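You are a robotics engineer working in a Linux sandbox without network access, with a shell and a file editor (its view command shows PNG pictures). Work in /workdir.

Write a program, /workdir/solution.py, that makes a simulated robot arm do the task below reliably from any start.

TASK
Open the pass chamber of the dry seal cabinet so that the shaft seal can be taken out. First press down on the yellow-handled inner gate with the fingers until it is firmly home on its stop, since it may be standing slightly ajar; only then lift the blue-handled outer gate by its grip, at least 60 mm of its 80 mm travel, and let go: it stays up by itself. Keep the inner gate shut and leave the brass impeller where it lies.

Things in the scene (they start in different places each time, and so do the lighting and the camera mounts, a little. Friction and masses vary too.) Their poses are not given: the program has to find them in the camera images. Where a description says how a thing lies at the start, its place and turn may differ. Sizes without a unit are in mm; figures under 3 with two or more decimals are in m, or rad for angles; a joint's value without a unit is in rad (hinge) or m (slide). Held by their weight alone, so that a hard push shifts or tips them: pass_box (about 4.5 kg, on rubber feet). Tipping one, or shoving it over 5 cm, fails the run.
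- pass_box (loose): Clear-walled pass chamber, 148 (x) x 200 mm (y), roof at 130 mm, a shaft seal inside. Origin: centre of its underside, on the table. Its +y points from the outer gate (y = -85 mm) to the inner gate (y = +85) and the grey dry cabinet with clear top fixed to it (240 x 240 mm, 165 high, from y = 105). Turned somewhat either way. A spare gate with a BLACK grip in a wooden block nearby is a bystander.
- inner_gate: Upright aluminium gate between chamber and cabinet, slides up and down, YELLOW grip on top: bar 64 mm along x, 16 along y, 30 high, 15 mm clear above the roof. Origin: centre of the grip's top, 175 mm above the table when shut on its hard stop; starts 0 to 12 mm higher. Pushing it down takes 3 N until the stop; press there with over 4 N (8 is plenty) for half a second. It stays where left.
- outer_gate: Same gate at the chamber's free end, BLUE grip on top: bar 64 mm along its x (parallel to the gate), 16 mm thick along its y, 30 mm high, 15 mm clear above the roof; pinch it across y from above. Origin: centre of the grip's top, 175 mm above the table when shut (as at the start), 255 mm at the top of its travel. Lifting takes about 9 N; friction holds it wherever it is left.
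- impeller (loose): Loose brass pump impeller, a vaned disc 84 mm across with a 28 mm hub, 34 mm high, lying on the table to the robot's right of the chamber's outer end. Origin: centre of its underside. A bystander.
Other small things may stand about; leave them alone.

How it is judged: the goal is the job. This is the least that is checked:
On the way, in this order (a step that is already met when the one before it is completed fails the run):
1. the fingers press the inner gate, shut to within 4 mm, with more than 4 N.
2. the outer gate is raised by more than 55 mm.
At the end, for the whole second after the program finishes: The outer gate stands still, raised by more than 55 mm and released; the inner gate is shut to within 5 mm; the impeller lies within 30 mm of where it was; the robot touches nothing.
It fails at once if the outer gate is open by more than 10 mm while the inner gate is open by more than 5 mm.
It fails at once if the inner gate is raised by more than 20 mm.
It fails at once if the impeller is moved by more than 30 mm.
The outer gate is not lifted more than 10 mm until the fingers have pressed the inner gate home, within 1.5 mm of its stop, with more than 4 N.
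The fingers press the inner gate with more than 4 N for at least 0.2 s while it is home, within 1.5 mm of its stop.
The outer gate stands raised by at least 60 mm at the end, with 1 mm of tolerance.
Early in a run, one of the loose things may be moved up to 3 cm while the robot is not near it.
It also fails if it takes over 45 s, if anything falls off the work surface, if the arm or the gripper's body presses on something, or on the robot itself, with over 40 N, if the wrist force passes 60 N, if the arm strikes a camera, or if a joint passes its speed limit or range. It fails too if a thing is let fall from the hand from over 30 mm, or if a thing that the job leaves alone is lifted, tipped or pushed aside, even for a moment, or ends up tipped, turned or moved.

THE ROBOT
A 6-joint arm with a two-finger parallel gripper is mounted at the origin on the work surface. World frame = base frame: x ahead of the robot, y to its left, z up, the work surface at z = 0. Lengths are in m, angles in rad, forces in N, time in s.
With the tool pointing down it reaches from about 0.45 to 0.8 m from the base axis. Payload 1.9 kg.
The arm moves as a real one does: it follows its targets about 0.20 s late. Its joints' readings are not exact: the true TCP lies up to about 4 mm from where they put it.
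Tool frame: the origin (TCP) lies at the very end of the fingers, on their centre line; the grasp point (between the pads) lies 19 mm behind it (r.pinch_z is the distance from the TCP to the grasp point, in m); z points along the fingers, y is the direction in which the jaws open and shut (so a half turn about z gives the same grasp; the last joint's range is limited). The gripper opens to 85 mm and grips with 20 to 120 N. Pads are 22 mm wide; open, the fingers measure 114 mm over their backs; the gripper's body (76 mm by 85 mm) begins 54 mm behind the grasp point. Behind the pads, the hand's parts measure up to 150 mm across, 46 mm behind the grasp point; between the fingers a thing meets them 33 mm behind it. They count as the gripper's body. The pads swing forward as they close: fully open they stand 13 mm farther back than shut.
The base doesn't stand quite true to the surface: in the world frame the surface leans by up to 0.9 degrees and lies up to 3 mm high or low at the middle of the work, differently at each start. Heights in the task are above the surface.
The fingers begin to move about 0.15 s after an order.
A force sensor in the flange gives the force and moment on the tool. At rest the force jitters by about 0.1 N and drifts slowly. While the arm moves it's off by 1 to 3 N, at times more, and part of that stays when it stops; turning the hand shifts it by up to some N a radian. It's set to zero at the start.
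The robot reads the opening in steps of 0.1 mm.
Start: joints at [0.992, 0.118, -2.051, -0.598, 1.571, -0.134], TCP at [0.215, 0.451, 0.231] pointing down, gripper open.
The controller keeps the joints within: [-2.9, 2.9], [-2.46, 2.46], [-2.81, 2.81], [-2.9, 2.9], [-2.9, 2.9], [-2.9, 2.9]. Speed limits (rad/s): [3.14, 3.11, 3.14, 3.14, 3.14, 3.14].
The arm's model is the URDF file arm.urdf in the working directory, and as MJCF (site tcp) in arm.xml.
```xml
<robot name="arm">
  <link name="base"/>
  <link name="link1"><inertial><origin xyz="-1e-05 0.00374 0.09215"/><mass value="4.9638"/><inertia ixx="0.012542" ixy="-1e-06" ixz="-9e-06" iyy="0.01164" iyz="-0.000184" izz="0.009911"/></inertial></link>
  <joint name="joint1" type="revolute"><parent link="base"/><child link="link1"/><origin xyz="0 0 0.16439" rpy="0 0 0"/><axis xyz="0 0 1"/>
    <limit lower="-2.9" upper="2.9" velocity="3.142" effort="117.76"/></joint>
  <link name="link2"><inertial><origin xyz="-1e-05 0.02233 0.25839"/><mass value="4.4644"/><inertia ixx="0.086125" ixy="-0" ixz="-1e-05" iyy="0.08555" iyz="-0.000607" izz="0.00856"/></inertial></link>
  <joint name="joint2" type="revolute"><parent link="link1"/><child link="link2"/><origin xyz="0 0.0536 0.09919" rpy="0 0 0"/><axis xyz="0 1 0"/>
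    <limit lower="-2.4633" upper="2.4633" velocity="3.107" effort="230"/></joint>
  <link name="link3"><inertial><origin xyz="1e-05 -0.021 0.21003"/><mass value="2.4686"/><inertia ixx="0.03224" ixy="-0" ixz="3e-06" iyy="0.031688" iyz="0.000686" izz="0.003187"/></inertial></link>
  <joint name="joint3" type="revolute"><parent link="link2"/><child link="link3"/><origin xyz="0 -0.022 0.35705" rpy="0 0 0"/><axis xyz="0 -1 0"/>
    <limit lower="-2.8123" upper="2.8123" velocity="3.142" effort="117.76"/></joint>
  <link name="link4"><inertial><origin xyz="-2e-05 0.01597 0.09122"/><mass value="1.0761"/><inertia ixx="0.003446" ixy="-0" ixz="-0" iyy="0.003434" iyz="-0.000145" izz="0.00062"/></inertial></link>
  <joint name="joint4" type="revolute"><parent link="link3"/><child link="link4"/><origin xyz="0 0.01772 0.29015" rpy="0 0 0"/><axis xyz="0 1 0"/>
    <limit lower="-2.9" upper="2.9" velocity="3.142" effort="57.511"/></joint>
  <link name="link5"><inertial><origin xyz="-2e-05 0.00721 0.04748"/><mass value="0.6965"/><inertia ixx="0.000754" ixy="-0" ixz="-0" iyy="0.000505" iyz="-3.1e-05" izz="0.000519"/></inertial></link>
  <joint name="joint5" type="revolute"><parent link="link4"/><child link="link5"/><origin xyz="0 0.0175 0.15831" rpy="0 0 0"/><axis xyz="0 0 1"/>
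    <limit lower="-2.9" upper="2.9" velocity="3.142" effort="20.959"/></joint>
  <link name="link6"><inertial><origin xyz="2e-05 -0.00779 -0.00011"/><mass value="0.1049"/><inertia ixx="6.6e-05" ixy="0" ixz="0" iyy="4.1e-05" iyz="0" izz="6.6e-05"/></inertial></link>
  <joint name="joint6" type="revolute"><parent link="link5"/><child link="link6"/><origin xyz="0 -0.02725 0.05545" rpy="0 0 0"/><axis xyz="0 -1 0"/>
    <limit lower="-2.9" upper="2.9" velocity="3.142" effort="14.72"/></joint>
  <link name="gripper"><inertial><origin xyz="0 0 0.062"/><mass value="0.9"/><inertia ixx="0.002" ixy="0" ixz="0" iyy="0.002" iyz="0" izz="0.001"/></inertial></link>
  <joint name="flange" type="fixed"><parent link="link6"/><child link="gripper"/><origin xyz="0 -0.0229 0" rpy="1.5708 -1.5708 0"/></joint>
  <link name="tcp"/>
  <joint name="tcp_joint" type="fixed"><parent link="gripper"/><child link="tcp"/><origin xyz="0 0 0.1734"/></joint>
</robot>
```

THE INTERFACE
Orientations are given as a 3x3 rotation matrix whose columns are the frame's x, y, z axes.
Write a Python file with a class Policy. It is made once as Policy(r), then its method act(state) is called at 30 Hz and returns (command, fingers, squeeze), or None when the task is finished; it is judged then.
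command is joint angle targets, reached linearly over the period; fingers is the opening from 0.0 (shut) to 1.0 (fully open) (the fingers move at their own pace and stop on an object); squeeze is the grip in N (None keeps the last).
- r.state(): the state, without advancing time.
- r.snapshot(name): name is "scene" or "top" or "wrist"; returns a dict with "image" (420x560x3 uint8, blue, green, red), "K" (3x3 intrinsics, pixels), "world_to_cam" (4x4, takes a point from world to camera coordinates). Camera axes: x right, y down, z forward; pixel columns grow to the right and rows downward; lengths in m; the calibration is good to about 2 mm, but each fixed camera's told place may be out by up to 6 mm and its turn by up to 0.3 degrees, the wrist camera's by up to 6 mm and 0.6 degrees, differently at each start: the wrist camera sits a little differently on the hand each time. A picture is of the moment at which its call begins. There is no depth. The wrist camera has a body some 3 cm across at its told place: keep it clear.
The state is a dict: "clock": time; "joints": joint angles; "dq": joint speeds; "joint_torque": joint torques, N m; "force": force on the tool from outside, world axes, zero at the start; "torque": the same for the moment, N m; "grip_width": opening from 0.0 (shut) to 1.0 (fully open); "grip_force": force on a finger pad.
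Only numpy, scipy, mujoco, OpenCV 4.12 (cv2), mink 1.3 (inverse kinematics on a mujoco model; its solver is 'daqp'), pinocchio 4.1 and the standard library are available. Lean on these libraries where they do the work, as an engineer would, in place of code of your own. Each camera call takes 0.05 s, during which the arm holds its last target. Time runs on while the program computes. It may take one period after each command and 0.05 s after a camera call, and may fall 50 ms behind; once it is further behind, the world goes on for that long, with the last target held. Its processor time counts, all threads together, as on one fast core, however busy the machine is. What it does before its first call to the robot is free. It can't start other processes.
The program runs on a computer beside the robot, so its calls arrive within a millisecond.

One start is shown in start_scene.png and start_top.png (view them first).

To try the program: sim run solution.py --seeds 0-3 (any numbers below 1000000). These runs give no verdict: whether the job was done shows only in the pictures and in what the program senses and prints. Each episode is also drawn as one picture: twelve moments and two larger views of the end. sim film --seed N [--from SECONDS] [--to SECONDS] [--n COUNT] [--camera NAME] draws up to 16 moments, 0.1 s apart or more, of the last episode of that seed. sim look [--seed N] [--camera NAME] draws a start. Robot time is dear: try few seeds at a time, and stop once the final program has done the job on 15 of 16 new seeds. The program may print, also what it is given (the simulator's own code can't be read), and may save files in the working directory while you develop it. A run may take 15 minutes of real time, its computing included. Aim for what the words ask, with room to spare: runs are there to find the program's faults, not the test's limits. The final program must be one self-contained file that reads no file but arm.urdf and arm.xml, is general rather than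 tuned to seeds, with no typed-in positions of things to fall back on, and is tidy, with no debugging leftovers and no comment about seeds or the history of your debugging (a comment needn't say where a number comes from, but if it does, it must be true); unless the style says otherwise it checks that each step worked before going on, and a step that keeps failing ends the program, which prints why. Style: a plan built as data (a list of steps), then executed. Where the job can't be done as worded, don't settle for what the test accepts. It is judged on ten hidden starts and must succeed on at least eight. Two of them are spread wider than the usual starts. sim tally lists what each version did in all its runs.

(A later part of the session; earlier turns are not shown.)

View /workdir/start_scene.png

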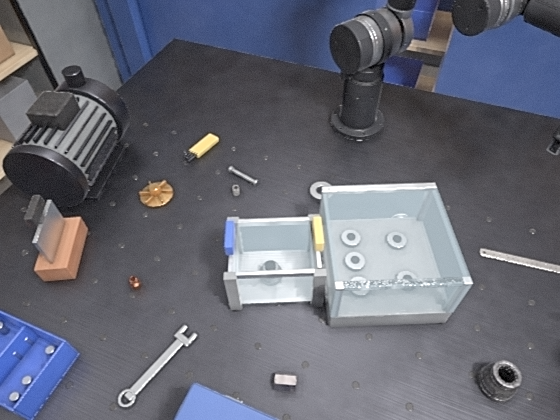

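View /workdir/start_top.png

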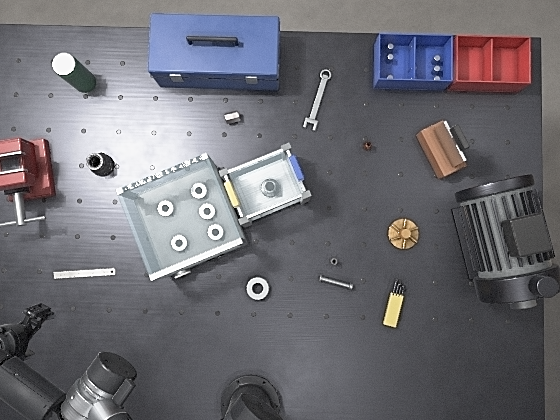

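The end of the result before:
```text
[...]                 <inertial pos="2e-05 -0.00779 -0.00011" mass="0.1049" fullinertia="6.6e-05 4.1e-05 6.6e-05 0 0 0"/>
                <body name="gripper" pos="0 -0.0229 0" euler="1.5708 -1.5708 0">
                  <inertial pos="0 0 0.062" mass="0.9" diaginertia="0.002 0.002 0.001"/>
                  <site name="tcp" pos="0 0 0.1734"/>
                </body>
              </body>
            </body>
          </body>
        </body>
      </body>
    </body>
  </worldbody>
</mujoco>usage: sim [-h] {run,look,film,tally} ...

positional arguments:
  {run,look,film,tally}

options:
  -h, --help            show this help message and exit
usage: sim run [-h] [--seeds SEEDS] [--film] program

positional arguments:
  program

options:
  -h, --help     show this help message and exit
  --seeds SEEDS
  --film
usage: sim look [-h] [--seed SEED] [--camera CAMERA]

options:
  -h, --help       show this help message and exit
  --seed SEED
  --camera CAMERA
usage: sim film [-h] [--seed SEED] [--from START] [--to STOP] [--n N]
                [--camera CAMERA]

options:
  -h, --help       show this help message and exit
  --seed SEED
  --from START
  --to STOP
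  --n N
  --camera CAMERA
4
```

```bash
cd /workdir; for s in 1 2 3 4 5 6; do sim look --seed $s; done; sim look --seed 1 --camera wrist; ls pics; python -c "import cv2,mink;print(cv2.__version__)"
```

```text
picture: /workdir/pics/look_1.png
picture: /workdir/pics/look_2.png
picture: /workdir/pics/look_3.png
picture: /workdir/pics/look_4.png
picture: /workdir/pics/look_5.png
picture: /workdir/pics/look_6.png
picture: /workdir/pics/look_7.png
look_1.png
look_2.png
look_3.png
look_4.png
look_5.png
look_6.png
look_7.png
4.12.0
```

```bash
cd /workdir; python -c "
import cv2,numpy as np
im=[cv2.imread(f'pics/look_{i}.png') for i in range(1,8)]
print([i.shape for i in im])
cv2.imwrite('m.png',np.vstack([np.hstack(im[0:3]),np.hstack(im[3:6])]))"
```

View /workdir/m.png

View /workdir/pics/look_7.png

```text
[(420, 560, 3), (420, 560, 3), (420, 560, 3), (420, 560, 3), (420, 560, 3), (420, 560, 3), (420, 560, 3)]
```

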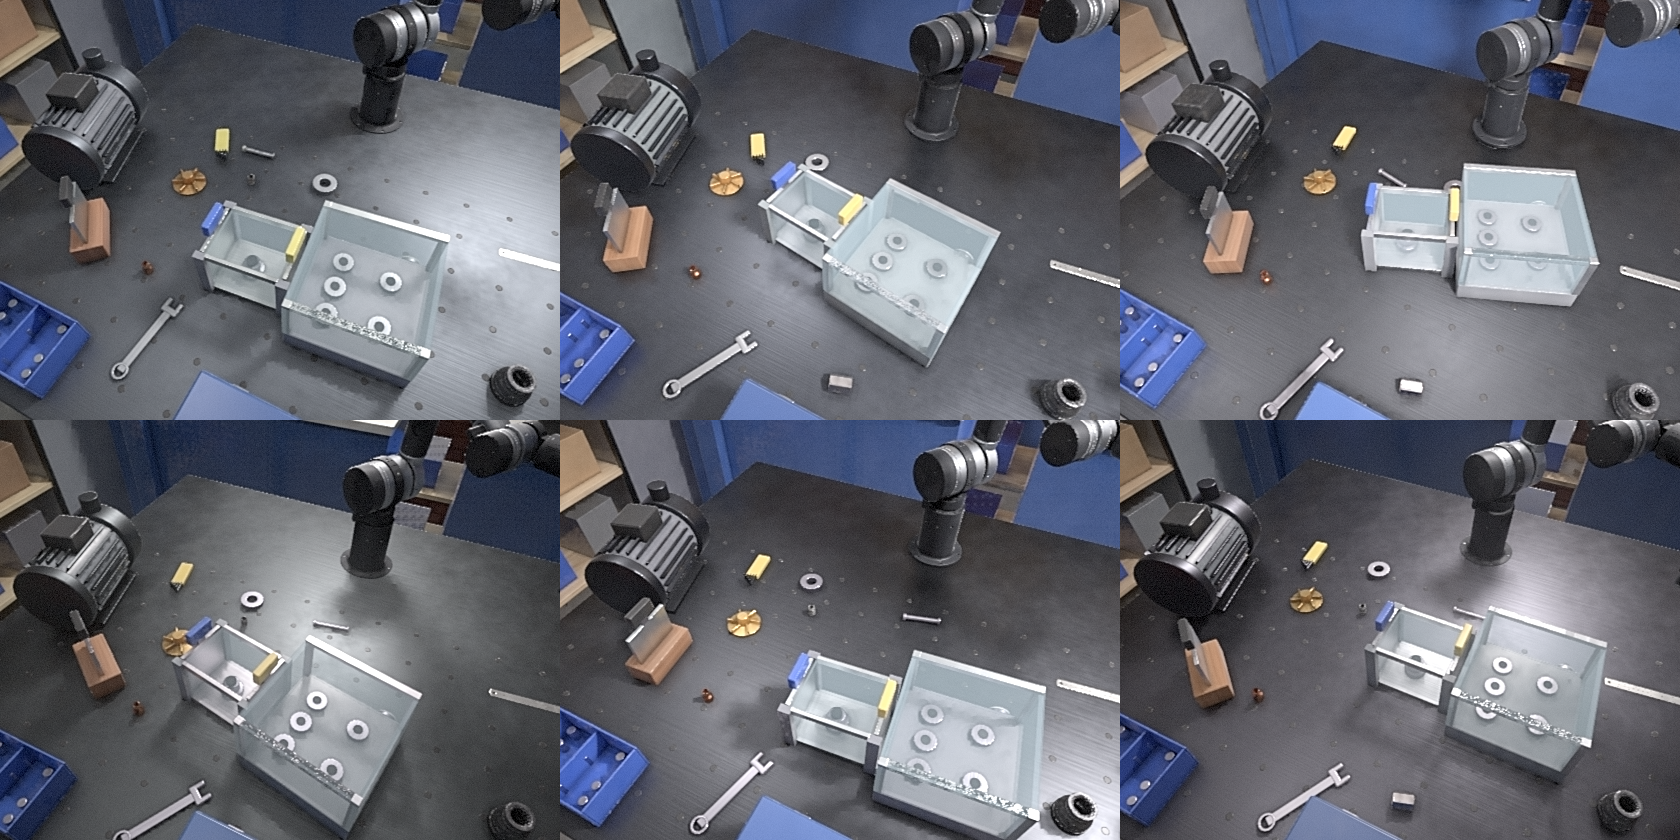

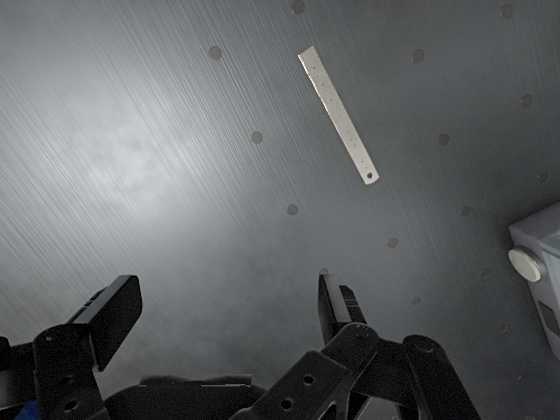

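```bash
cd /workdir; mkdir -p d; cat > probe.py <<'E'
import numpy as np, pickle, mujoco, time
class Policy:
    def __init__(s,r): s.r=r
    def act(s,st):
        np.set_printoptions(precision=4,suppress=True)
        d={n:s.r.snapshot(n) for n in('scene','top','wrist')}
        m=mujoco.MjModel.from_xml_path('arm.xml');x=mujoco.MjData(m);x.qpos[:]=st['joints'];mujoco.mj_kinematics(m,x)
        T=np.eye(4);T[:3,:3]=x.site_xmat[0].reshape(3,3);T[:3,3]=x.site_xpos[0]
        print(st,s.r.pinch_z,T)
        for n in d: print(n,d[n]['K'],np.linalg.inv(d[n]['world_to_cam']),sep='\n')
        print(np.linalg.inv(d['wrist']['world_to_cam']@T))
        pickle.dump(d,open(f'd/start_{time.time():.0f}_{int(d["top"]["image"].sum())%1000}.pkl','wb'))
        return None
E
sim run probe.py --seeds 1-4; ls d
```

```text
seed 1: ran (1.45 s)
  peaks (forces smoothed over 0.04 s; joint_speed as a share of its limit): {'wrist_N': 0.02, 'joint_speed': 0.0}
  printed:
    {'clock': 0.0, 'joints': array([ 0.992 ,  0.1182, -2.0514, -0.5976,  1.5708, -0.134 ]), 'dq': array([-0.0001,  0.0003, -0.0007, -0.0002,  0.001 ,  0.0002]), 'joint_torque': array([ -0.2243, -18.4824,  15.2602,  -4.4019,  -0.0021,   0.0073]), 'force': array([0., 0., 0.]), 'torque': array([0.0047, 0.0031, 0.0018]), 'grip_force': 0.0, 'grip_width': 0.9994262295081966} 0.0187 [[ 0.4303  0.9027 -0.0007  0.215 ]
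     [ 0.9027 -0.4303 -0.001   0.4511]
     [-0.0012 -0.0002 -1.      0.2308]
     [ 0.      0.      0.      1.    ]]
    scene
    [[414.1804   0.     279.9887]
     [  0.     414.1804 201.3446]
     [  0.       0.       1.    ]]
    [[-0.4251  0.6996 -0.5743  1.0168]
     [ 0.9051  0.3227 -0.2769  0.1648]
     [-0.0084 -0.6375 -0.7704  0.7936]
     [ 0.      0.      0.      1.    ]]
    top
    [[453.9614   0.     283.5755]
     [  0.     453.9614 219.4059]
     [  0.       0.       1.    ]]
    [[ 0.0146 -0.9978  0.0647  0.4205]
     [-0.9996 -0.0163 -0.0248 -0.0543]
     [ 0.0258 -0.0643 -0.9976  1.264 ]
     [ 0.      0.      0.      1.    ]]
    wrist
    [[304.8339   0.     276.6933]
     [  0.     304.8339 211.7689]
     [  0.       0.       1.    ]]
    [[ 0.9023 -0.4098 -0.1337  0.2663]
     [-0.431  -0.8583 -0.2786  0.5131]
     [-0.0006  0.309  -0.9511  0.3736]
     [ 0.      0.      0.      1.    ]]
    [[-0.0008 -0.9515 -0.3078  0.0778]
     [ 1.     -0.0007 -0.0006  0.0197]
     [ 0.0004 -0.3078  0.9515 -0.1429]
     [ 0.      0.      0.      1.    ]]
seed 2: ran (1.45 s)
  peaks (forces smoothed over 0.04 s; joint_speed as a share of its limit): {'wrist_N': 0.02, 'joint_speed': 0.0}
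  printed:
    {'clock': 0.0, 'joints': array([ 0.992 ,  0.1182, -2.0514, -0.5976,  1.5708, -0.134 ]), 'dq': array([-0.0002, -0.0003,  0.0001,  0.0002,  0.0004, -0.0005]), 'joint_torque': array([ -0.0081, -18.8663,  18.3231,  -4.3873,  -0.0043,  -0.0056]), 'force': array([0., 0., 0.]), 'torque': array([-0.0001,  0.0007,  0.0005]), 'grip_force': 0.0, 'grip_width': 0.9994262295081966} 0.0187 [[ 0.4303  0.9027 -0.0007  0.215 ]
     [ 0.9027 -0.4303 -0.001   0.4511]
     [-0.0012 -0.0002 -1.      0.2308]
     [ 0.      0.      0.      1.    ]]
    scene
    [[414.1804   0.     279.9887]
     [  0.     414.1804 201.3446]
     [  0.       0.       1.    ]]
    [[-0.4318  0.6875 -0.5839  0.9932]
     [ 0.9017  0.345  -0.2606  0.1613]
     [ 0.0223 -0.639  -0.7689  0.7977]
     [ 0.      0.      0.      1.    ]]
    top
    [[453.9614   0.     283.5755]
     [  0.     453.9614 219.4059]
     [  0.       0.       1.    ]]
    [[ 0.0025 -0.9974  0.0726  0.3993]
     [-0.9992  0.0005  0.0412 -0.0972]
     [-0.0411 -0.0726 -0.9965  1.2634]
     [ 0.      0.      0.      1.    ]]
    wrist
    [[304.8339   0.     276.6933]
     [  0.     304.8339 211.7689]
     [  0.       0.       1.    ]]
    [[ 0.9023 -0.4098 -0.1337  0.2663]
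     [-0.431  -0.8583 -0.2786  0.5131]
     [-0.0006  0.309  -0.9511  0.3736]
     [ 0.      0.      0.      1.    ]]
    [[-0.0008 -0.9515 -0.3078  0.0778]
     [ 1.     -0.0007 -0.0006  0.0197]
     [ 0.0004 -0.3078  0.9515 -0.1429]
     [ 0.      0.      0.      1.    ]]
seed 3: ran (1.45 s)
  peaks (forces smoothed over 0.04 s; joint_speed as a share of its limit): {'wrist_N': 0.03, 'joint_speed': 0.0}
  printed:
    {'clock': 0.0, 'joints': array([ 0.992 ,  0.1182, -2.0514, -0.5976,  1.5708, -0.134 ]), 'dq': array([-0.0003,  0.0003,  0.0001, -0.0005, -0.0001, -0.0005]), 'joint_torque': array([  0.2485, -18.9124,  15.1005,  -4.377 ,   0.0117,  -0.0011]), 'force': array([0., 0., 0.]), 'torque': array([-0.0037,  0.0006,  0.0028]), 'grip_force': 0.0, 'grip_width': 0.9994262295081966} 0.0187 [[ 0.4303  0.9027 -0.0007  0.215 ]
     [ 0.9027 -0.4303 -0.001   0.4511]
     [-0.0012 -0.0002 -1.      0.2308]
     [ 0.      0.      0.      1.    ]]
    scene
    [[414.1804   0.     279.9887]
     [  0.     414.1804 201.3446]
     [  0.       0.       1.    ]]
    [[-0.4402  0.6835 -0.5823  1.0004]
     [ 0.8979  0.3306 -0.2907  0.166 ]
     [-0.0062 -0.6508 -0.7592  0.8016]
     [ 0.      0.      0.      1.    ]]
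    top
    [[453.9614   0.     283.5755]
     [  0.     453.9614 219.4059]
     [  0.       0.       1.    ]]
    [[ 0.0151 -0.9987  0.0489  0.4122]
     [-0.9998 -0.0146  0.0104 -0.0931]
     [-0.0096 -0.049  -0.9988  1.2938]
     [ 0.      0.      0.      1.    ]]
    wrist
    [[304.8339   0.     276.6933]
     [  0.     304.8339 211.7689]
     [  0.       0.       1.    ]]
    [[ 0.9023 -0.4098 -0.1337  0.2663]
     [-0.431  -0.8583 -0.2786  0.5131]
     [-0.0006  0.309  -0.9511  0.3736]
     [ 0.      0.      0.      1.    ]]
    [[-0.0008 -0.9515 -0.3078  0.0778]
     [ 1.     -0.0007 -0.0006  0.0197]
     [ 0.0004 -0.3078  0.9515 -0.1429]
     [ 0.      0.      0.      1.    ]]
seed 4: ran (1.45 s)
  peaks (forces smoothed over 0.04 s; joint_speed as a share of its limit): {'wrist_N': 0.02, 'joint_speed': 0.0}
  printed:
    {'clock': 0.0, 'joints': array([ 0.992 ,  0.1182, -2.0514, -0.5976,  1.5708, -0.134 ]), 'dq': array([-0.0001,  0.0002,  0.    , -0.0001, -0.0003, -0.    ]), 'joint_torque': array([ -0.1533, -25.0451,  18.4773,  -4.4   ,  -0.0133,  -0.0042]), 'force': array([0., 0., 0.]), 'torque': array([ 0.0006, -0.0012,  0.0057]), 'grip_force': 0.0, 'grip_width': 0.9994262295081966} 0.0187 [[ 0.4303  0.9027 -0.0007  0.215 ]
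     [ 0.9027 -0.4303 -0.001   0.4511]
     [-0.0012 -0.0002 -1.      0.2308]
     [ 0.      0.      0.      1.    ]]
    scene
    [[414.1804   0.     279.9887]
     [  0.     414.1804 201.3446]
     [  0.       0.       1.    ]]
    [[-0.4043  0.6472 -0.6463  1.0428]
     [ 0.9145  0.2983 -0.2733  0.1621]
     [ 0.0158 -0.7015 -0.7125  0.787 ]
     [ 0.      0.      0.      1.    ]]
    top
    [[453.9614   0.     283.5755]
     [  0.     453.9614 219.4059]
     [  0.       0.       1.    ]]
    [[-0.0273 -0.9976  0.0641  0.4329]
     [-0.9996  0.0272 -0.0023 -0.0811]
     [ 0.0006 -0.0641 -0.9979  1.2905]
     [ 0.      0.      0.      1.    ]]
    wrist
    [[304.8339   0.     276.6933]
     [  0.     304.8339 211.7689]
     [  0.       0.       1.    ]]
    [[ 0.9023 -0.4098 -0.1337  0.2663]
     [-0.431  -0.8583 -0.2785  0.5131]
     [-0.0006  0.309  -0.9511  0.3736]
     [ 0.      0.      0.      1.    ]]
    [[-0.0008 -0.9515 -0.3078  0.0778]
     [ 1.     -0.0007 -0.0006  0.0197]
     [ 0.0004 -0.3078  0.9515 -0.1429]
     [ 0.      0.      0.      1.    ]]
4 run
start_1799214294_568.pkl
start_1799214294_945.pkl
start_1799214295_224.pkl
start_1799214295_316.pkl
```

```bash
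cd /workdir; for s in 11 12 13 14 15 16; do sim look --seed $s --camera top >/dev/null; done; python -c "
import cv2,numpy as np,pickle,glob
ims=[cv2.imread(f'pics/look_{i}.png') for i in range(8,14)]+[cv2.imread(f'pics/look_{i}.png') for i in range(1,7)]
out=[]
for im in ims:
    h=cv2.cvtColor(im,cv2.COLOR_BGR2HSV)
    o=im.copy()
    o[cv2.inRange(h,(102,100,50),(125,255,255))>0]=(255,255,0)
    o[cv2.inRange(h,(20,70,90),(36,255,255))>0]=(0,0,255)
    out.append(o)
cv2.imwrite('m.png',np.vstack([np.hstack(out[i:i+3]) for i in (0,3,6,9)]))"
```

View /workdir/m.png

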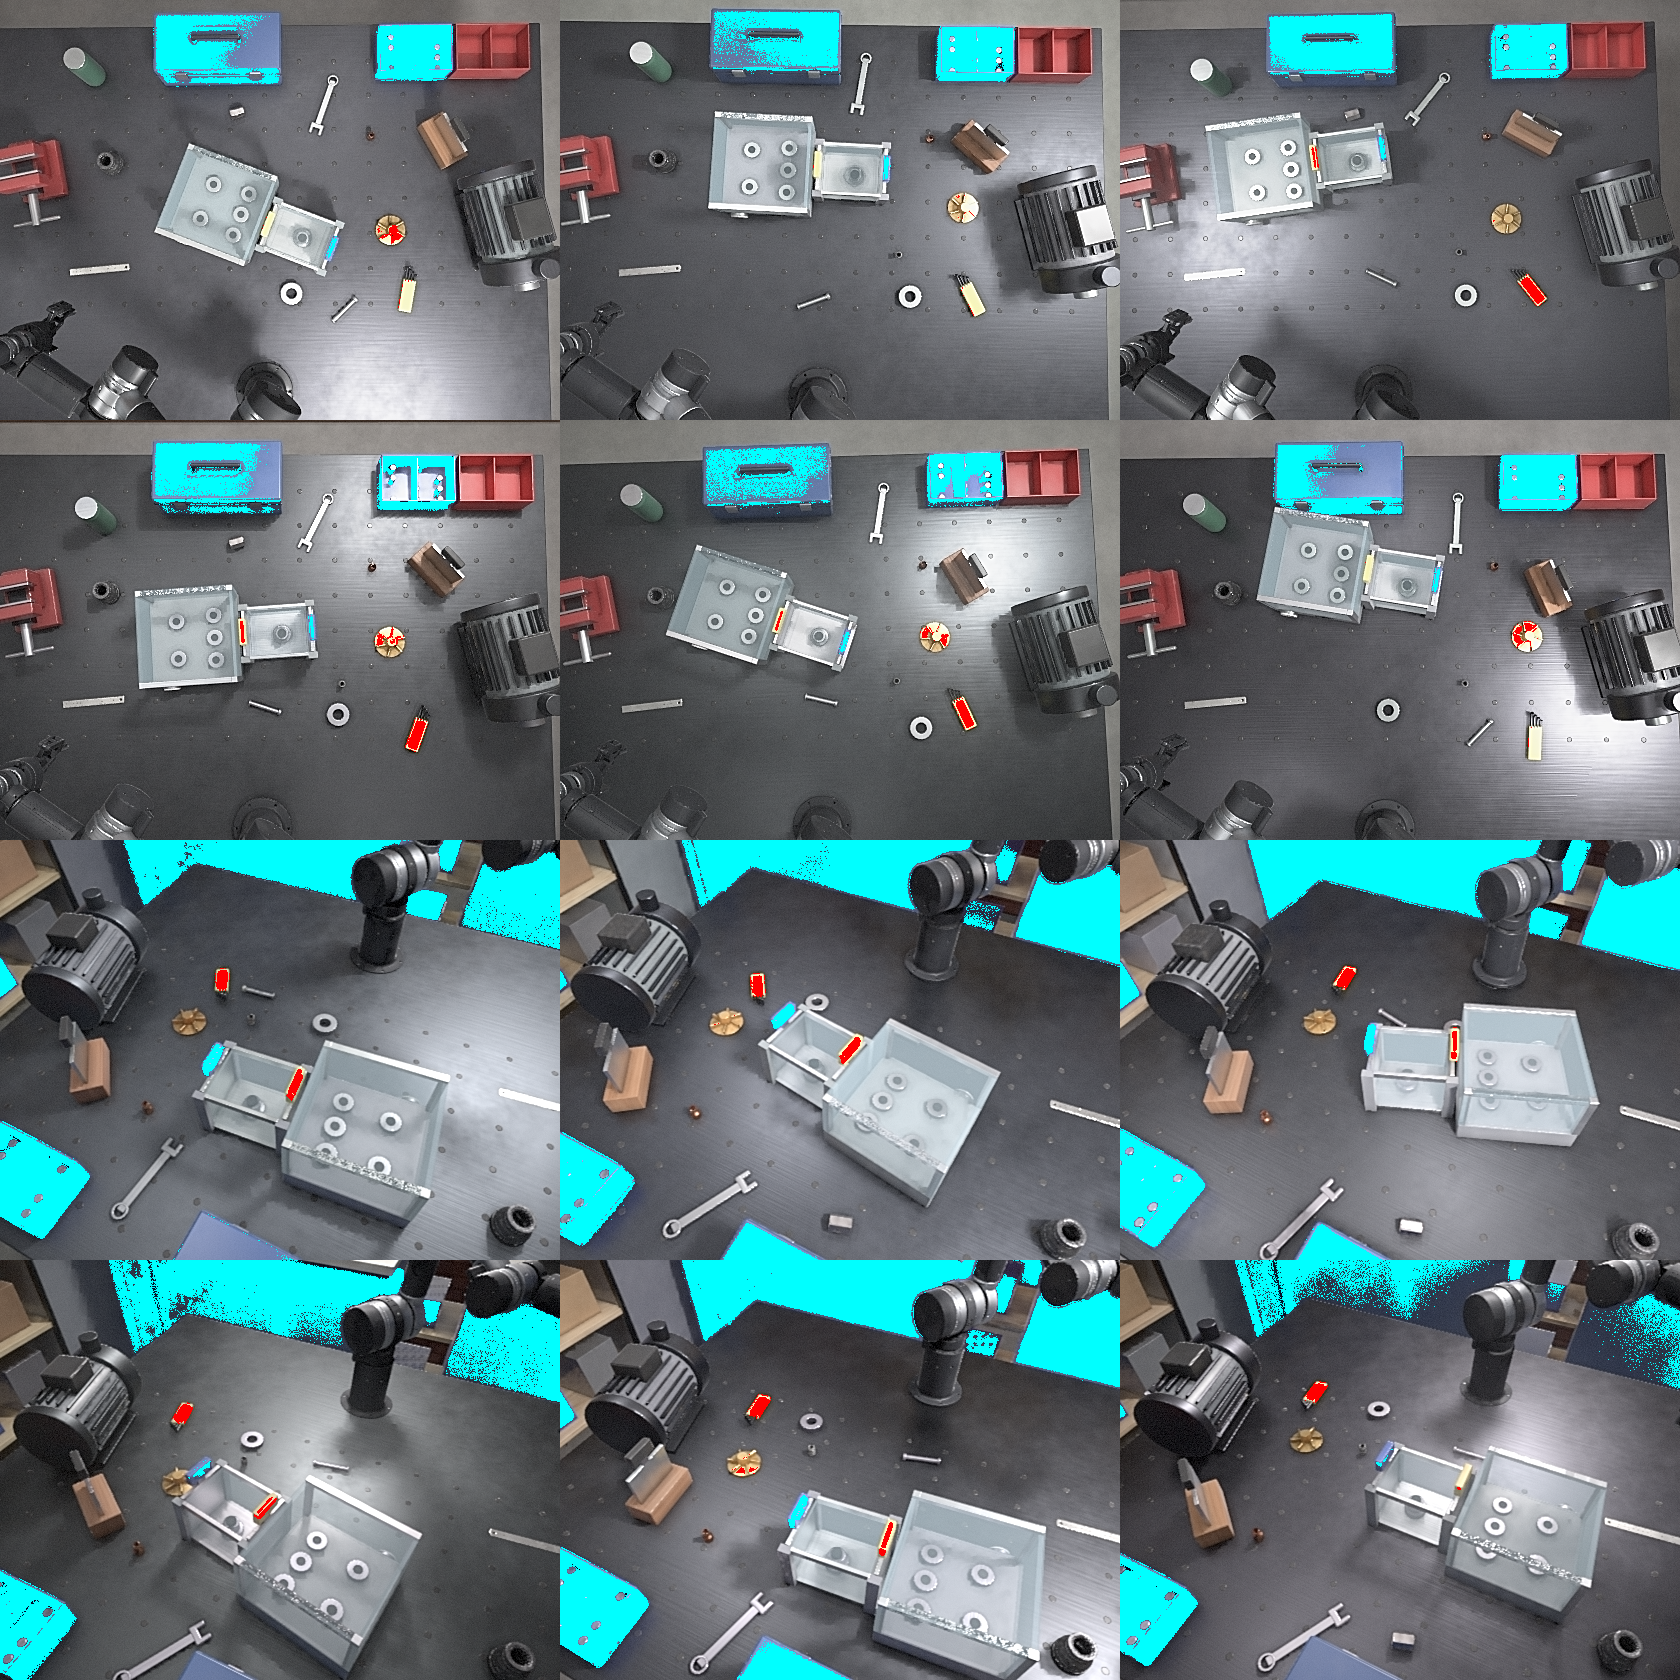

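```bash
cd /workdir; python -c "
import cv2,numpy as np,pickle,glob
ims=[cv2.imread(f'pics/look_{i}.png') for i in range(8,14)]+[cv2.imread(f'pics/look_{i}.png') for i in range(1,7)]
out=[]
for im in ims:
    f=cv2.GaussianBlur(im.astype(np.float32),(0,0),0.7);B,G,R=cv2.split(f)
    y=np.minimum(R,G)-B; b=B-np.maximum(R,G)
    o=np.dstack([b*3,(y>18)*100+(b>22)*100,y*3]).clip(0,255).astype(np.uint8)
    out.append(o)
    s=''
    for c,t in((y,18),(b,22)):
        n,l,st,ce=cv2.connectedComponentsWithStats((c>t).astype(np.uint8))
        s+=str([(int(ce[i,0]),int(ce[i,1]),int(st[i,4]),int(np.median(c[l==i]))) for i in range(1,n) if 60<st[i,4]<900 and 150<ce[i,0]<380 and 120<ce[i,1]<300])
    print(s)
cv2.imwrite('m.png',np.vstack([np.hstack(out[i:i+3]) for i in (0,3,6,9)]))"
```

View /workdir/m.png

```text
[(267, 223, 212, 38)][(331, 247, 238, 49)]
[(256, 163, 215, 42)][(326, 167, 232, 49)]
[(193, 157, 235, 43)][(261, 147, 206, 45)]
[(241, 211, 236, 47)][(311, 206, 234, 48)]
[(218, 200, 238, 47), (374, 217, 706, 40)][(283, 221, 198, 49)]
[(248, 148, 238, 46)][(315, 159, 208, 52)]
[(221, 139, 353, 56), (189, 182, 601, 31), (295, 243, 436, 52)][(212, 218, 508, 58)]
[(197, 144, 374, 58), (166, 182, 692, 48), (290, 208, 462, 58)][(223, 174, 504, 68)]
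[(224, 137, 386, 55), (199, 182, 631, 42), (333, 204, 356, 52)][(250, 198, 412, 61)]
[(182, 152, 331, 48), (175, 222, 523, 29), (264, 246, 349, 34)][(199, 209, 382, 38)]
[(198, 145, 394, 55), (183, 203, 720, 51), (326, 277, 438, 52)][(237, 250, 538, 63)]
[(195, 131, 347, 54), (186, 180, 584, 35), (342, 217, 271, 34)][(264, 194, 342, 42)]
```

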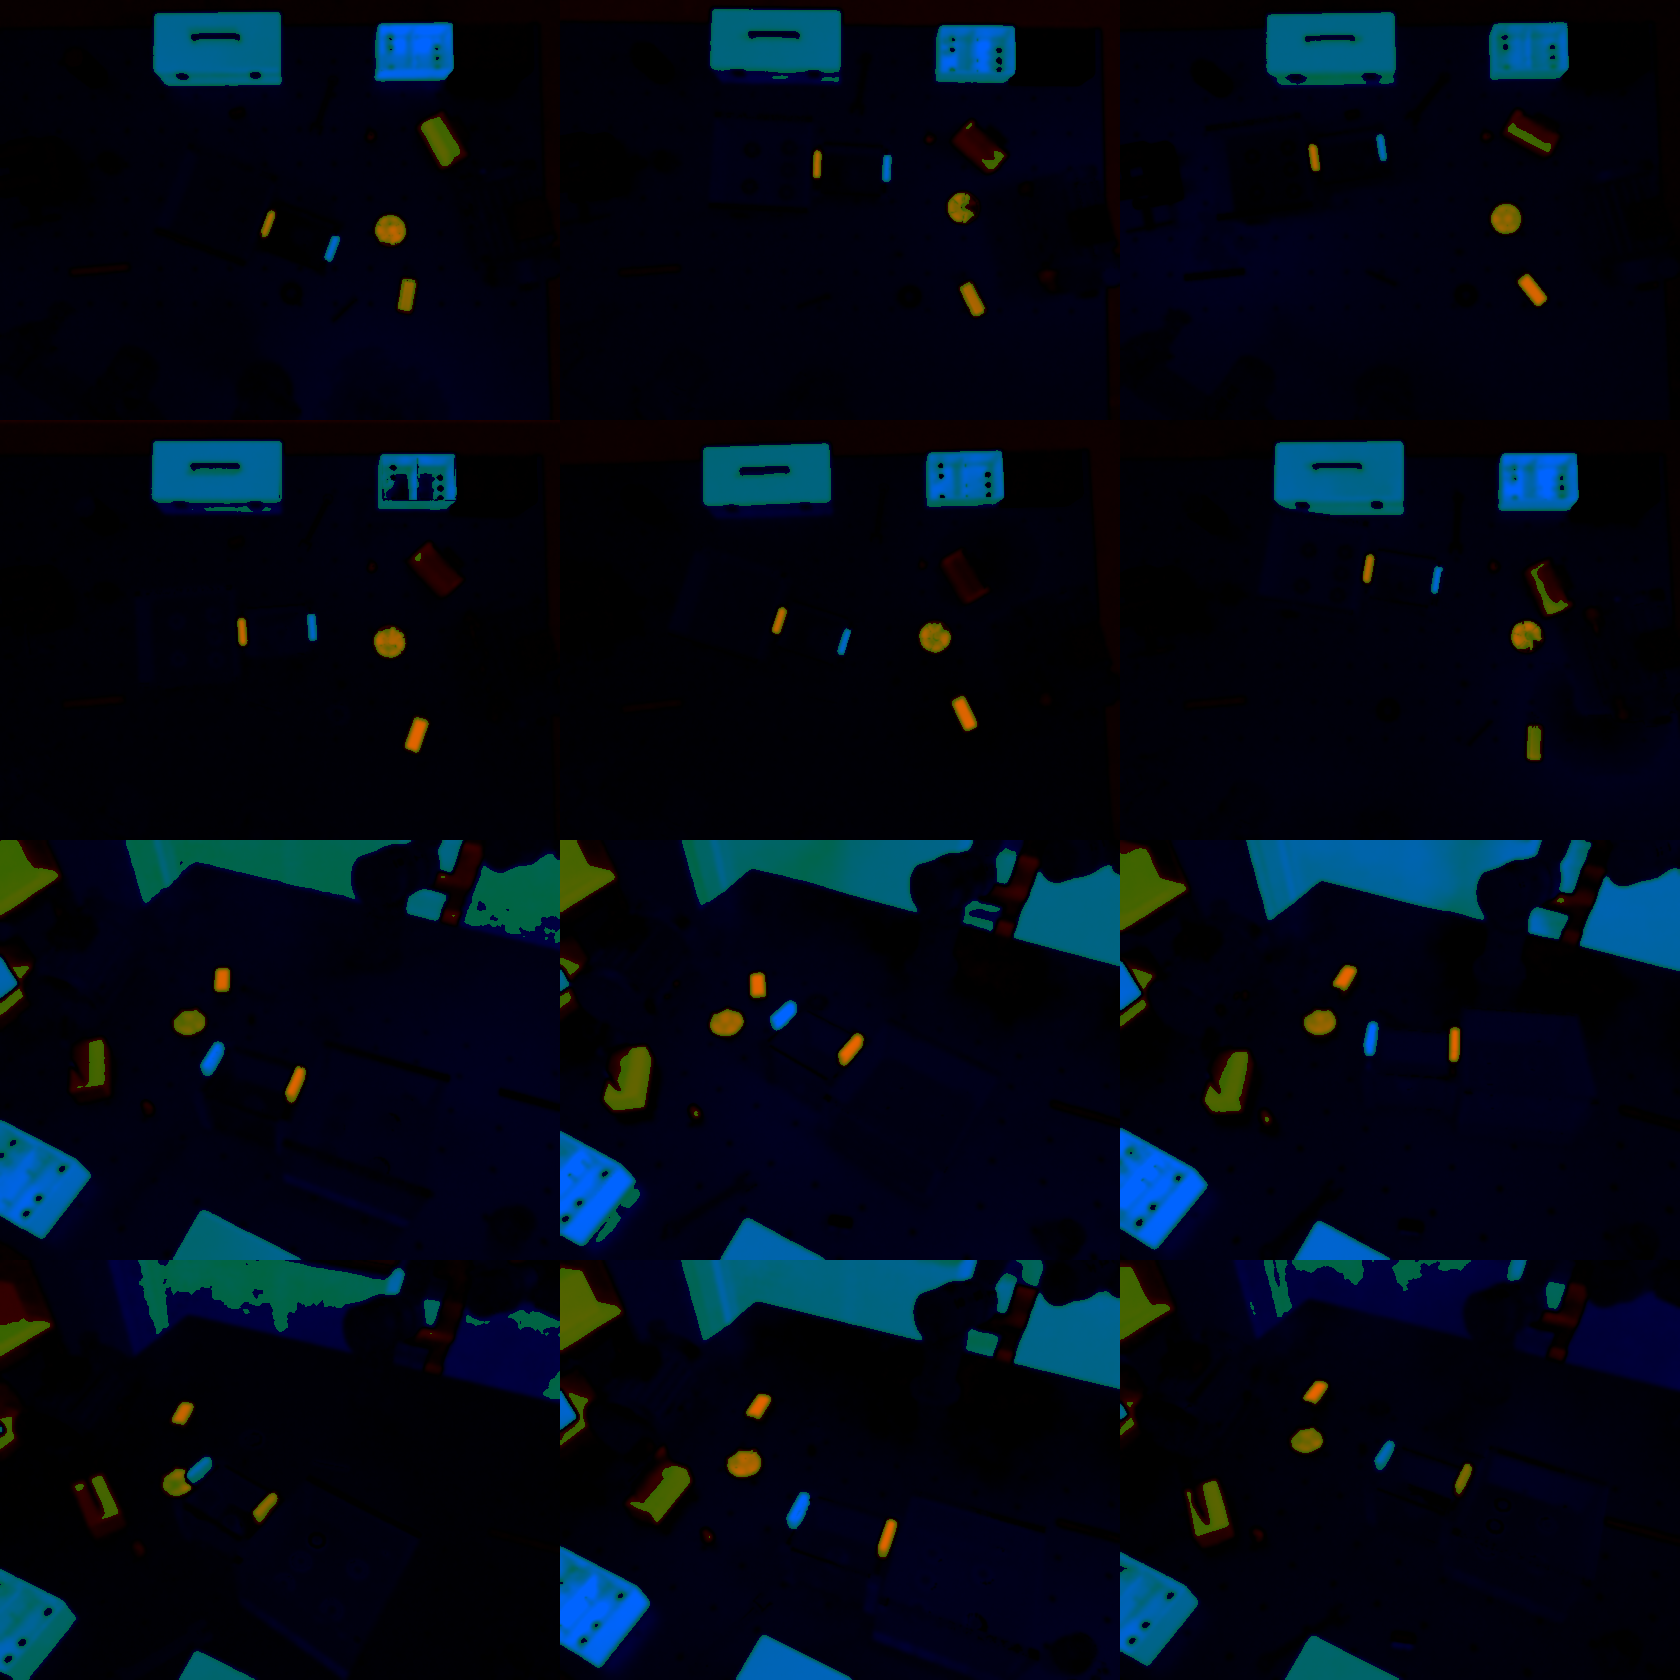

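```bash
cd /workdir; cat > solution.py <<'E'
"""Open the pass chamber: press the inner gate home, then lift the outer gate.

The fixed cameras find the two coloured grips roughly. Wrist pictures taken with the
hand at several turns then give the grips and the wrist camera's mounting error
together. Pressing, pinching and lifting are guided by the force sensor.
Lengths are in m, angles in rad, forces in N and times in s.
"""
from dataclasses import dataclass
from itertools import product
from typing import Callable

import cv2
import mink
import mujoco
import numpy as np
from scipy.optimize import least_squares
from scipy.spatial.transform import Rotation

DT = 1 / 30
UP = np.array([0.0, 0.0, 1.0])
TIME_LIMIT = 43.0

# The chamber.
GATES = ("inner", "outer")
GRIP_SIZE = np.array([0.064, 0.016, 0.030])
GRIP_Y = {"inner": 0.085, "outer": -0.085}
GATE_SPACING = GRIP_Y["inner"] - GRIP_Y["outer"]
SHUT_HEIGHT = 0.175
GRIP_CORNERS = np.array(list(product((-0.5, 0.5), (-0.5, 0.5), (-1.0, 0.0)))) * GRIP_SIZE

# Seeing.
MIN_CHROMA = 14
SURVEY_TURNS = (1.0, -1.0, 0.0)
SURVEY_CLEARANCE = 0.085
SURVEY_SETBACK = 0.035
MOUNT_SIGMA = np.array([0.004] * 3 + [0.007] * 3)
MAX_OUTLINE_ERROR = 1.2  # pixels, median over one outline

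# Moving.
SPEED = 0.25
TURN_SPEED = 1.2
SETTLE_TIME = 0.45
BUMP_FORCE = 20.0
MAX_FORCE = 35.0

# Pressing.
PRESS_FORCE = 12.0
PRESS_HELD_FORCE = 8.0
PRESS_TIME = 1.0
PRESS_SPEED = 0.005
HEIGHT_TOLERANCE = 0.009
LEVEL_TOLERANCE = 0.0045

# Pinching and lifting.
FULL_OPENING = 0.085
PINCH_OPENING = 0.046
PINCH_DEPTH = 0.026
PINCH_FORCE = 60.0
LIGHT_SQUEEZE = 20.0
LIFT = 0.072
MIN_LIFT = 0.064
LIFT_SPEED = 0.025
YIELD_DEADBAND = 2.0
YIELD_GAIN = 0.00015  # m/s per N


class StepFailed(Exception):
    """A step, or the check after it, did not work out."""


def require(condition, why):
    if not condition:
        raise StepFailed(why)


# ---------------------------------------------------------------- seeing

def yaw_matrix(yaw):
    c, s = np.cos(yaw), np.sin(yaw)
    return np.array([[c, -s, 0.0], [s, c, 0.0], [0.0, 0.0, 1.0]])


@dataclass
class Chamber:
    """The chamber's place and turn, and the heights of the tops of its grips."""
    x: float
    y: float
    yaw: float
    inner: float
    outer: float

    def vector(self):
        return np.array([self.x, self.y, self.yaw, self.inner, self.outer])

    def grip(self, gate):
        """Centre of the top of a gate's grip."""
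        centre = np.array([self.x, self.y, getattr(self, gate)])
        return centre + yaw_matrix(self.yaw)[:, 1] * GRIP_Y[gate]

    def corners(self, gate):
        return self.grip(gate) + GRIP_CORNERS @ yaw_matrix(self.yaw).T


class View:
    """A picture, reduced to how yellow (inner grip) and how blue (outer grip) it is."""

    def __init__(self, shot):
        self.K = np.asarray(shot["K"])
        self.world_to_cam = np.asarray(shot["world_to_cam"])
        b, g, r = cv2.split(cv2.GaussianBlur(shot["image"].astype(np.float32), (0, 0), 0.7))
        self.chroma = {"inner": np.minimum(r, g) - b, "outer": b - np.maximum(r, g)}

    def project(self, points, mount=None):
        """Pixels of world points; mount is a small shift and turn of the camera."""
        p = points @ self.world_to_cam[:3, :3].T + self.world_to_cam[:3, 3]
        if mount is not None:
            p = p + mount[:3] + p @ Rotation.from_rotvec(mount[3:]).as_matrix().T - p
        p = p @ self.K.T
        return p[..., :2] / p[..., 2:]

    def on_plane(self, pixel, height):
        """Where a pixel's ray meets the level plane at a height."""
        pose = np.linalg.inv(self.world_to_cam)
        ray = pose[:3, :3] @ np.linalg.solve(self.K, [*pixel, 1.0])
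        return pose[:3, 3] + ray * (height - pose[2, 3]) / ray[2]

    def silhouette(self, chamber, gate, mount=None):
        """Corners of a grip's expected outline, in order."""
        pixels = self.project(chamber.corners(gate), mount)
        return pixels[cv2.convexHull(pixels.astype(np.float32), returnPoints=False)[:, 0]]

    def blobs(self, gate):
        """Label image, and (label, centre, area) of each patch of a grip's colour."""
        mask = (self.chroma[gate] > MIN_CHROMA).astype(np.uint8)
        count, labels, stats, centres = cv2.connectedComponentsWithStats(mask)
        areas = stats[:, cv2.CC_STAT_AREA]
        return labels, [(i, centres[i], areas[i]) for i in range(1, count) if areas[i] > 40]

    def match(self, blobs, chamber, gate):
        """(Mismatch, label) of the blob most like the expected grip in place and size."""
        hull = self.silhouette(chamber, gate).astype(np.float32)
        area = cv2.contourArea(hull)
        return min(((np.linalg.norm(centre - hull.mean(0)) / np.sqrt(area)
                     + abs(np.log(size / area)), label) for label, centre, size in blobs),
                   default=(np.inf, 0))

    def outline(self, chamber, gate):
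        """Points on the edge of a grip, taken where its colour is half faded."""
        labels, blobs = self.blobs(gate)
        mismatch, label = self.match(blobs, chamber, gate)
        require(mismatch < 2.5, f"the {gate} grip is not in the wrist picture")
        blob, chroma = labels == label, self.chroma[gate]
        nearby = cv2.dilate(chroma, np.ones((9, 9), np.uint8))
        mask = (blob & (chroma > 0.5 * nearby)).astype(np.uint8)
        contours, _ = cv2.findContours(mask, cv2.RETR_EXTERNAL, cv2.CHAIN_APPROX_NONE)
        points = max(contours, key=len)[:, 0].astype(float)
        return points[::max(1, len(points) // 60)]


def find_chamber(views):
    """Rough pose: the yellow and blue pair that looks like the grips in all views."""
    blobs = {(view, gate): view.blobs(gate)[1] for view in views for gate in GATES}
    middle = SHUT_HEIGHT - GRIP_SIZE[2] / 2
    candidates = []
    for view in views:
        spots = [[view.on_plane(centre, middle) for _, centre, _ in blobs[view, gate]]
                 for gate in GATES]
        for inner, outer in product(*spots):
            axis = inner - outer
            spacing_error = abs(np.linalg.norm(axis) - GATE_SPACING)
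            if spacing_error > 0.03:
                continue
            chamber = Chamber(*(inner + outer)[:2] / 2, np.arctan2(-axis[0], axis[1]),
                              SHUT_HEIGHT, SHUT_HEIGHT)
            cost = sum(min(v.match(b, chamber, gate)[0], 2.0) for (v, gate), b in blobs.items())
            candidates.append((cost + spacing_error / 0.03, chamber))
    require(candidates, "no yellow and blue grips are in sight")
    cost, chamber = min(candidates, key=lambda candidate: candidate[0])
    require(cost < 5.5, "the fixed cameras disagree about the grips")
    return chamber


def outside_distance(points, polygon):
    """Signed distance of points from the edge of a convex polygon, positive outside."""
    edges = np.roll(polygon, -1, axis=0) - polygon
    normals = edges[:, ::-1] * (1, -1) / np.linalg.norm(edges, axis=1, keepdims=True)
    return (points @ normals.T - np.sum(polygon * normals, axis=1)).max(axis=1)


def fit_chamber(views, guess, mount=None):
    """Fit the grips to their outlines; also fit the camera mount unless it is given."""
    outlines = [(view, gate, view.outline(guess, gate)) for view in views for gate in GATES]

    def unpack(p):
        return Chamber(*p[:5]), p[5], p[6:] if mount is None else mount

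    def errors(p):
        chamber, fringe, camera = unpack(p)
        return [outside_distance(points, view.silhouette(chamber, gate, camera)) - fringe
                for view, gate, points in outlines]

    def residuals(p):
        priors = [[(p[5] + 0.5) / 0.2]]
        if mount is None:
            priors += [p[6:] / MOUNT_SIGMA]
        return np.concatenate(errors(p) + priors)

    start = np.r_[guess.vector(), -0.5, np.zeros(6 if mount is None else 0)]
    result = least_squares(residuals, start, loss="soft_l1", x_scale="jac", ftol=1e-5, max_nfev=40)
    error = max(np.median(np.abs(e)) for e in errors(result.x))
    require(error < MAX_OUTLINE_ERROR, f"the grips fit their outlines badly ({error:.1f} px)")
    chamber, _, camera = unpack(result.x)
    return chamber, camera


# ---------------------------------------------------------------- moving

class Arm:
    """The arm with its tool pointing down. Motions are generators of commands."""

    def __init__(self):
        model = mujoco.MjModel.from_xml_path("arm.xml")
        self.target = mink.Configuration(model)
        self.measured = mink.Configuration(model)
        self.task = mink.FrameTask("tcp", "site", position_cost=1.0, orientation_cost=0.5)
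        self.limits = [mink.ConfigurationLimit(model)]
        self.opening, self.squeeze = FULL_OPENING, LIGHT_SQUEEZE
        self.state = self.position = self.yaw = None
        self.force_zero = np.zeros(3)

    def sense(self, state):
        self.state = state
        self.measured.update(np.asarray(state["joints"]))
        if self.position is None:
            self.target.update(self.measured.q)
            pose = self.measured.get_transform_frame_to_world("tcp", "site").as_matrix()
            self.position, self.yaw = pose[:3, 3].copy(), np.arctan2(pose[1, 0], pose[0, 0])

    @property
    def tcp(self):
        return self.measured.get_transform_frame_to_world("tcp", "site").translation().copy()

    @property
    def force(self):
        return self.state["force"] - self.force_zero

    @property
    def width(self):
        return self.state["grip_width"] * FULL_OPENING

    def command(self):
        """The command for the present target position, turn and finger setting."""
        rotation = mink.SO3.from_matrix(yaw_matrix(self.yaw) * (1, -1, -1))
        self.task.set_target(mink.SE3.from_rotation_and_translation(rotation, self.position))
        for _ in range(2):
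            step = mink.solve_ik(self.target, [self.task], DT, "daqp", 1e-5, limits=self.limits)
            self.target.integrate_inplace(step, DT)
        return self.target.q.copy(), self.opening / FULL_OPENING, self.squeeze

    def wait(self, duration):
        for _ in range(round(duration / DT)):
            yield self.command()

    def tare(self):
        """Stand still and take the force read there as zero."""
        forces = []
        for command in self.wait(0.2):
            yield command
            forces.append(self.state["force"])
        self.force_zero = np.mean(forces, axis=0)

    def move(self, position, yaw=None, speed=SPEED, settle=SETTLE_TIME, max_force=BUMP_FORCE):
        """Go along a straight line, starting and stopping smoothly."""
        start, start_yaw = self.position.copy(), self.yaw
        shift, turn = position - start, 0.0 if yaw is None else yaw - start_yaw
        duration = max(np.linalg.norm(shift) / speed, abs(turn) / TURN_SPEED, 0.4)
        for phase in np.linspace(0, np.pi, round(duration / DT) + 1)[1:]:
            share = (1 - np.cos(phase)) / 2
            self.position, self.yaw = start + share * shift, start_yaw + share * turn
            yield self.command()
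            require(np.linalg.norm(self.force) < max_force, "the hand met something on its way")
        yield from self.wait(settle)
        if settle:
            require(np.linalg.norm(self.tcp - position) < 0.01, "the arm did not reach its target")

    def rise_to(self, height):
        if self.position[2] < height - 0.001:
            yield from self.move(np.r_[self.position[:2], height], speed=0.12, settle=0,
                                 max_force=np.inf)

    def give_way(self):
        """Shift the target sideways for one period so as to relieve a side force."""
        side = self.force * (1, 1, 0)
        size = np.linalg.norm(side)
        if size > YIELD_DEADBAND:
            self.position = self.position + side * (1 - YIELD_DEADBAND / size) * YIELD_GAIN * DT
        require(np.linalg.norm(self.force) < MAX_FORCE, "the gate resists too much")
        return self.command()


# ---------------------------------------------------------------- the job

@dataclass
class Step:
    name: str
    action: Callable
    check: Callable = None
    tries: int = 3


class Policy:
    def __init__(self, r):
        self.robot = r
        self.arm = Arm()
        self.chamber = None
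        self.mount = None       # the wrist camera's mounting error
        self.shut = None        # the chamber as seen with both gates shut
        self.stop_height = None  # the TCP's height when pressing on the inner gate's stop
        self.plan = [
            Step("find the chamber", self.locate),
            Step("measure the grips", self.survey),
            Step("press the inner gate home", self.press_inner, self.check_inner_shut),
            Step("lift the outer gate", self.lift_outer, self.check_outer_open),
        ]
        self.commands = self.execute()

    def act(self, state):
        self.arm.sense(state)
        if state["clock"] > TIME_LIMIT:
            print("Stopped: out of time.")
            return None
        return next(self.commands, None)

    def execute(self):
        for step in self.plan:
            for attempt in range(1, step.tries + 1):
                try:
                    yield from step.action()
                    if step.check:
                        yield from step.check()
                    break
                except StepFailed as why:
                    print(f"Could not {step.name} (try {attempt} of {step.tries}): {why}.")
                    yield from self.back_off()
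            else:
                print(f"Stopped: unable to {step.name}.")
                return
        print("Done: the inner gate is shut and the outer gate stands open.")

    def safe_height(self):
        return max(self.chamber.inner, self.chamber.outer) + SURVEY_CLEARANCE

    def back_off(self):
        """Stop pushing, let go and rise clear of the grips."""
        arm = self.arm
        arm.position = arm.tcp
        if arm.opening < PINCH_OPENING and arm.width > GRIP_SIZE[1] / 2:
            arm.opening = PINCH_OPENING
        yield from arm.wait(0.7)
        if self.chamber:
            yield from arm.rise_to(self.safe_height())

    def go_to_view(self, turn=0.0):
        """Put the hand where the wrist camera sees both grips clear of the fingers."""
        chamber, height = self.chamber, self.safe_height()
        yaw = chamber.yaw + turn
        yield from self.arm.rise_to(min(height, max(chamber.inner, chamber.outer) + 0.05))
        self.arm.opening = FULL_OPENING
        centre = np.array([chamber.x, chamber.y, height])
        yield from self.arm.move(centre - SURVEY_SETBACK * yaw_matrix(yaw)[:, 0], yaw)

    def look(self):
        """Measure the chamber anew from one wrist picture."""
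        yield from self.go_to_view()
        self.chamber, _ = fit_chamber([View(self.robot.snapshot("wrist"))], self.chamber, self.mount)

    def locate(self):
        yield self.arm.command()
        self.chamber = find_chamber([View(self.robot.snapshot(name)) for name in ("top", "scene")])

    def survey(self):
        views = []
        for turn in SURVEY_TURNS:
            yield from self.go_to_view(turn)
            views.append(View(self.robot.snapshot("wrist")))
        self.chamber, self.mount = fit_chamber(views, self.chamber)
        require(abs(self.chamber.outer - SHUT_HEIGHT) < 0.02, "the outer grip's height is implausible")

    def press_inner(self):
        arm = self.arm
        yield from self.look()
        grip = self.chamber.grip("inner")
        lowest = self.chamber.outer - HEIGHT_TOLERANCE - LEVEL_TOLERANCE
        arm.opening, arm.squeeze = 0.0, PINCH_FORCE
        yield from arm.move(grip + 0.04 * UP, self.chamber.yaw, speed=0.12, settle=0.2)
        yield from arm.move(grip + 0.010 * UP, speed=0.05)
        require(arm.width < 0.003, "the fingers did not shut")
        yield from arm.tare()
        heights = []
        while len(heights) * DT < PRESS_TIME or np.ptp(heights[-round(PRESS_TIME / DT):]) > 0.001:
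            push = arm.force[2]
            require(np.linalg.norm(arm.force) < MAX_FORCE, "the force on the fingers is too great")
            require(arm.tcp[2] > lowest, "the fingers found no stop")
            heights = heights + [arm.tcp[2]] if push > PRESS_HELD_FORCE else []
            speed = PRESS_SPEED if push < 5.0 else 0.0001 * (PRESS_FORCE - push)
            arm.position = arm.position - speed * DT * UP
            yield arm.command()
        self.stop_height = heights[-1]

    def check_inner_shut(self):
        yield from self.look()
        ajar = self.chamber.inner - self.chamber.outer
        require(abs(ajar) < LEVEL_TOLERANCE, f"its grip is {1000 * ajar:.1f} mm off the outer one's level")
        require(abs(self.stop_height - self.chamber.inner) < HEIGHT_TOLERANCE,
                "the fingers stopped on something other than its grip")
        self.shut = self.chamber

    def lift_outer(self):
        arm = self.arm
        if self.chamber is not self.shut or arm.opening < FULL_OPENING:
            yield from self.look()
        # The press tells the height the arm reads at a grip's top better than the camera does.
        grip = self.chamber.grip("outer") + (self.stop_height - self.shut.inner) * UP
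        remaining = LIFT - (self.chamber.outer - self.shut.outer)
        arm.opening, arm.squeeze = PINCH_OPENING, LIGHT_SQUEEZE
        yield from arm.move(grip + 0.03 * UP, self.chamber.yaw, speed=0.12, settle=0.2)
        yield from arm.move(grip - PINCH_DEPTH * UP, speed=0.05)
        yield from arm.tare()
        yield from self.pinch()
        start = arm.position[2]
        for phase in np.linspace(0, np.pi, round(abs(remaining) / LIFT_SPEED / DT) + 2):
            arm.position[2] = start + remaining * (1 - np.cos(phase)) / 2
            self.chamber = Chamber(*self.chamber.vector()[:4],
                                   self.shut.outer + LIFT - remaining + arm.position[2] - start)
            yield arm.give_way()
        for _ in range(round(SETTLE_TIME / DT)):
            yield arm.give_way()
        arm.opening = PINCH_OPENING
        yield from arm.wait(0.8)
        require(arm.width > PINCH_OPENING - 0.005, "the fingers did not open")

    def pinch(self):
        """Shut the fingers slowly, letting the grip centre the hand."""
        arm = self.arm
        for arm.opening in np.linspace(0.030, 0.008, round(1.4 / DT)):
            yield arm.give_way()
        arm.opening, arm.squeeze = 0.0, PINCH_FORCE
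        for _ in range(round(0.7 / DT)):
            yield arm.give_way()
        require(abs(arm.width - GRIP_SIZE[1]) < 0.004,
                f"the fingers shut to {1000 * arm.width:.1f} mm, not on the grip")

    def check_outer_open(self):
        yield from self.look()
        raised = self.chamber.outer - self.shut.outer
        require(raised > MIN_LIFT, f"it stands only {1000 * raised:.0f} mm open")
        require(self.chamber.inner - self.shut.inner < LEVEL_TOLERANCE, "the inner gate has risen")
E
cat > devtail.py <<'E'

import pickle, time
_P=Policy; _fit=fit_chamber
def fit_chamber(v,g,m=None):
    t=time.process_time(); c,mm=_fit(v,g,m)
    print('fit',np.round(c.vector()*1000,1),np.round(mm*1000,1) if m is None else '',f'{time.process_time()-t:.2f}s')
    return c,mm
class Rec:
    def __init__(s,r): s.r=r; s.shots=[]
    def snapshot(s,n):
        x=s.r.snapshot(n); s.shots.append((n,x)); return x
class Policy(_P):
    def __init__(s,r):
        s.rec=Rec(r); super().__init__(s.rec); s.log=[]
        if NSTEP: s.plan=s.plan[:NSTEP]; s.plan[-1].tries=1
    def act(s,st):
        c=super().act(st); a=s.arm
        s.log.append(np.r_[st['clock'],a.tcp,a.position,a.force,a.width,st['grip_force'],a.opening,st['torque']])
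        if c is None:
            n=f"d/{TAG}_{int(s.rec.shots[0][1]['image'].sum())%100000}.pkl"
            print('saved',n,'stop',s.stop_height); pickle.dump((s.rec.shots,np.array(s.log)),open(n,'wb'))
        return c
E
cat > dev.sh <<'E'
(cat solution.py; echo "NSTEP=$1; TAG='$2'"; cat devtail.py) > dev.py; sim run dev.py --seeds $3
E
python -c "
import pickle,glob,solution as S
for f in glob.glob('d/start*'):
    d=pickle.load(open(f,'rb')); print(S.find_chamber([S.View(d[n]) for n in ('top','scene')]))
" && bash dev.sh 2 a 4-6
```

```text
Chamber(x=np.float64(0.5950845006189036), y=np.float64(-0.13111487785059298), yaw=np.float64(-0.2120279256117074), inner=0.175, outer=0.175)
Chamber(x=np.float64(0.5182193627288607), y=np.float64(-0.1120822536021078), yaw=np.float64(-0.16946023431762564), inner=0.175, outer=0.175)
Chamber(x=np.float64(0.4969634413698941), y=np.float64(-0.05762436256020918), yaw=np.float64(0.36435313898383054), inner=0.175, outer=0.175)
Chamber(x=np.float64(0.623720842534211), y=np.float64(-0.07471702220432307), yaw=np.float64(0.06026245791473656), inner=0.175, outer=0.175)
seed 4: ran (9.03 s, 0.05 s of it while the program computed)
  peaks (forces smoothed over 0.04 s; joint_speed as a share of its limit): {'wrist_N': 0.56, 'joint_speed': 0.61}
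  printed:
    Could not measure the grips (try 1 of 1): the grips fit their outlines badly (1.6 px).
    Stopped: unable to measure the grips.
    saved d/a_45177.pkl stop None
seed 5: ran (8.94 s, 0.16 s of it while the program computed)
  peaks (forces smoothed over 0.04 s; joint_speed as a share of its limit): {'wrist_N': 0.62, 'joint_speed': 0.61}
  printed:
    Could not measure the grips (try 1 of 1): the grips fit their outlines badly (11.6 px).
    Stopped: unable to measure the grips.
    saved d/a_57801.pkl stop None
seed 6: ran (8.56 s, 0.11 s of it while the program computed)
  peaks (forces smoothed over 0.04 s; joint_speed as a share of its limit): {'wrist_N': 0.58, 'joint_speed': 0.62}
  printed:
    Could not measure the grips (try 1 of 1): the grips fit their outlines badly (7.2 px).
    Stopped: unable to measure the grips.
    saved d/a_24179.pkl stop None
seed 4 drawn, picture: /workdir/pics/film_7_4.png
seed 5 drawn, picture: /workdir/pics/film_7_5.png
seed 6 drawn, picture: /workdir/pics/film_7_6.png
3 run
```

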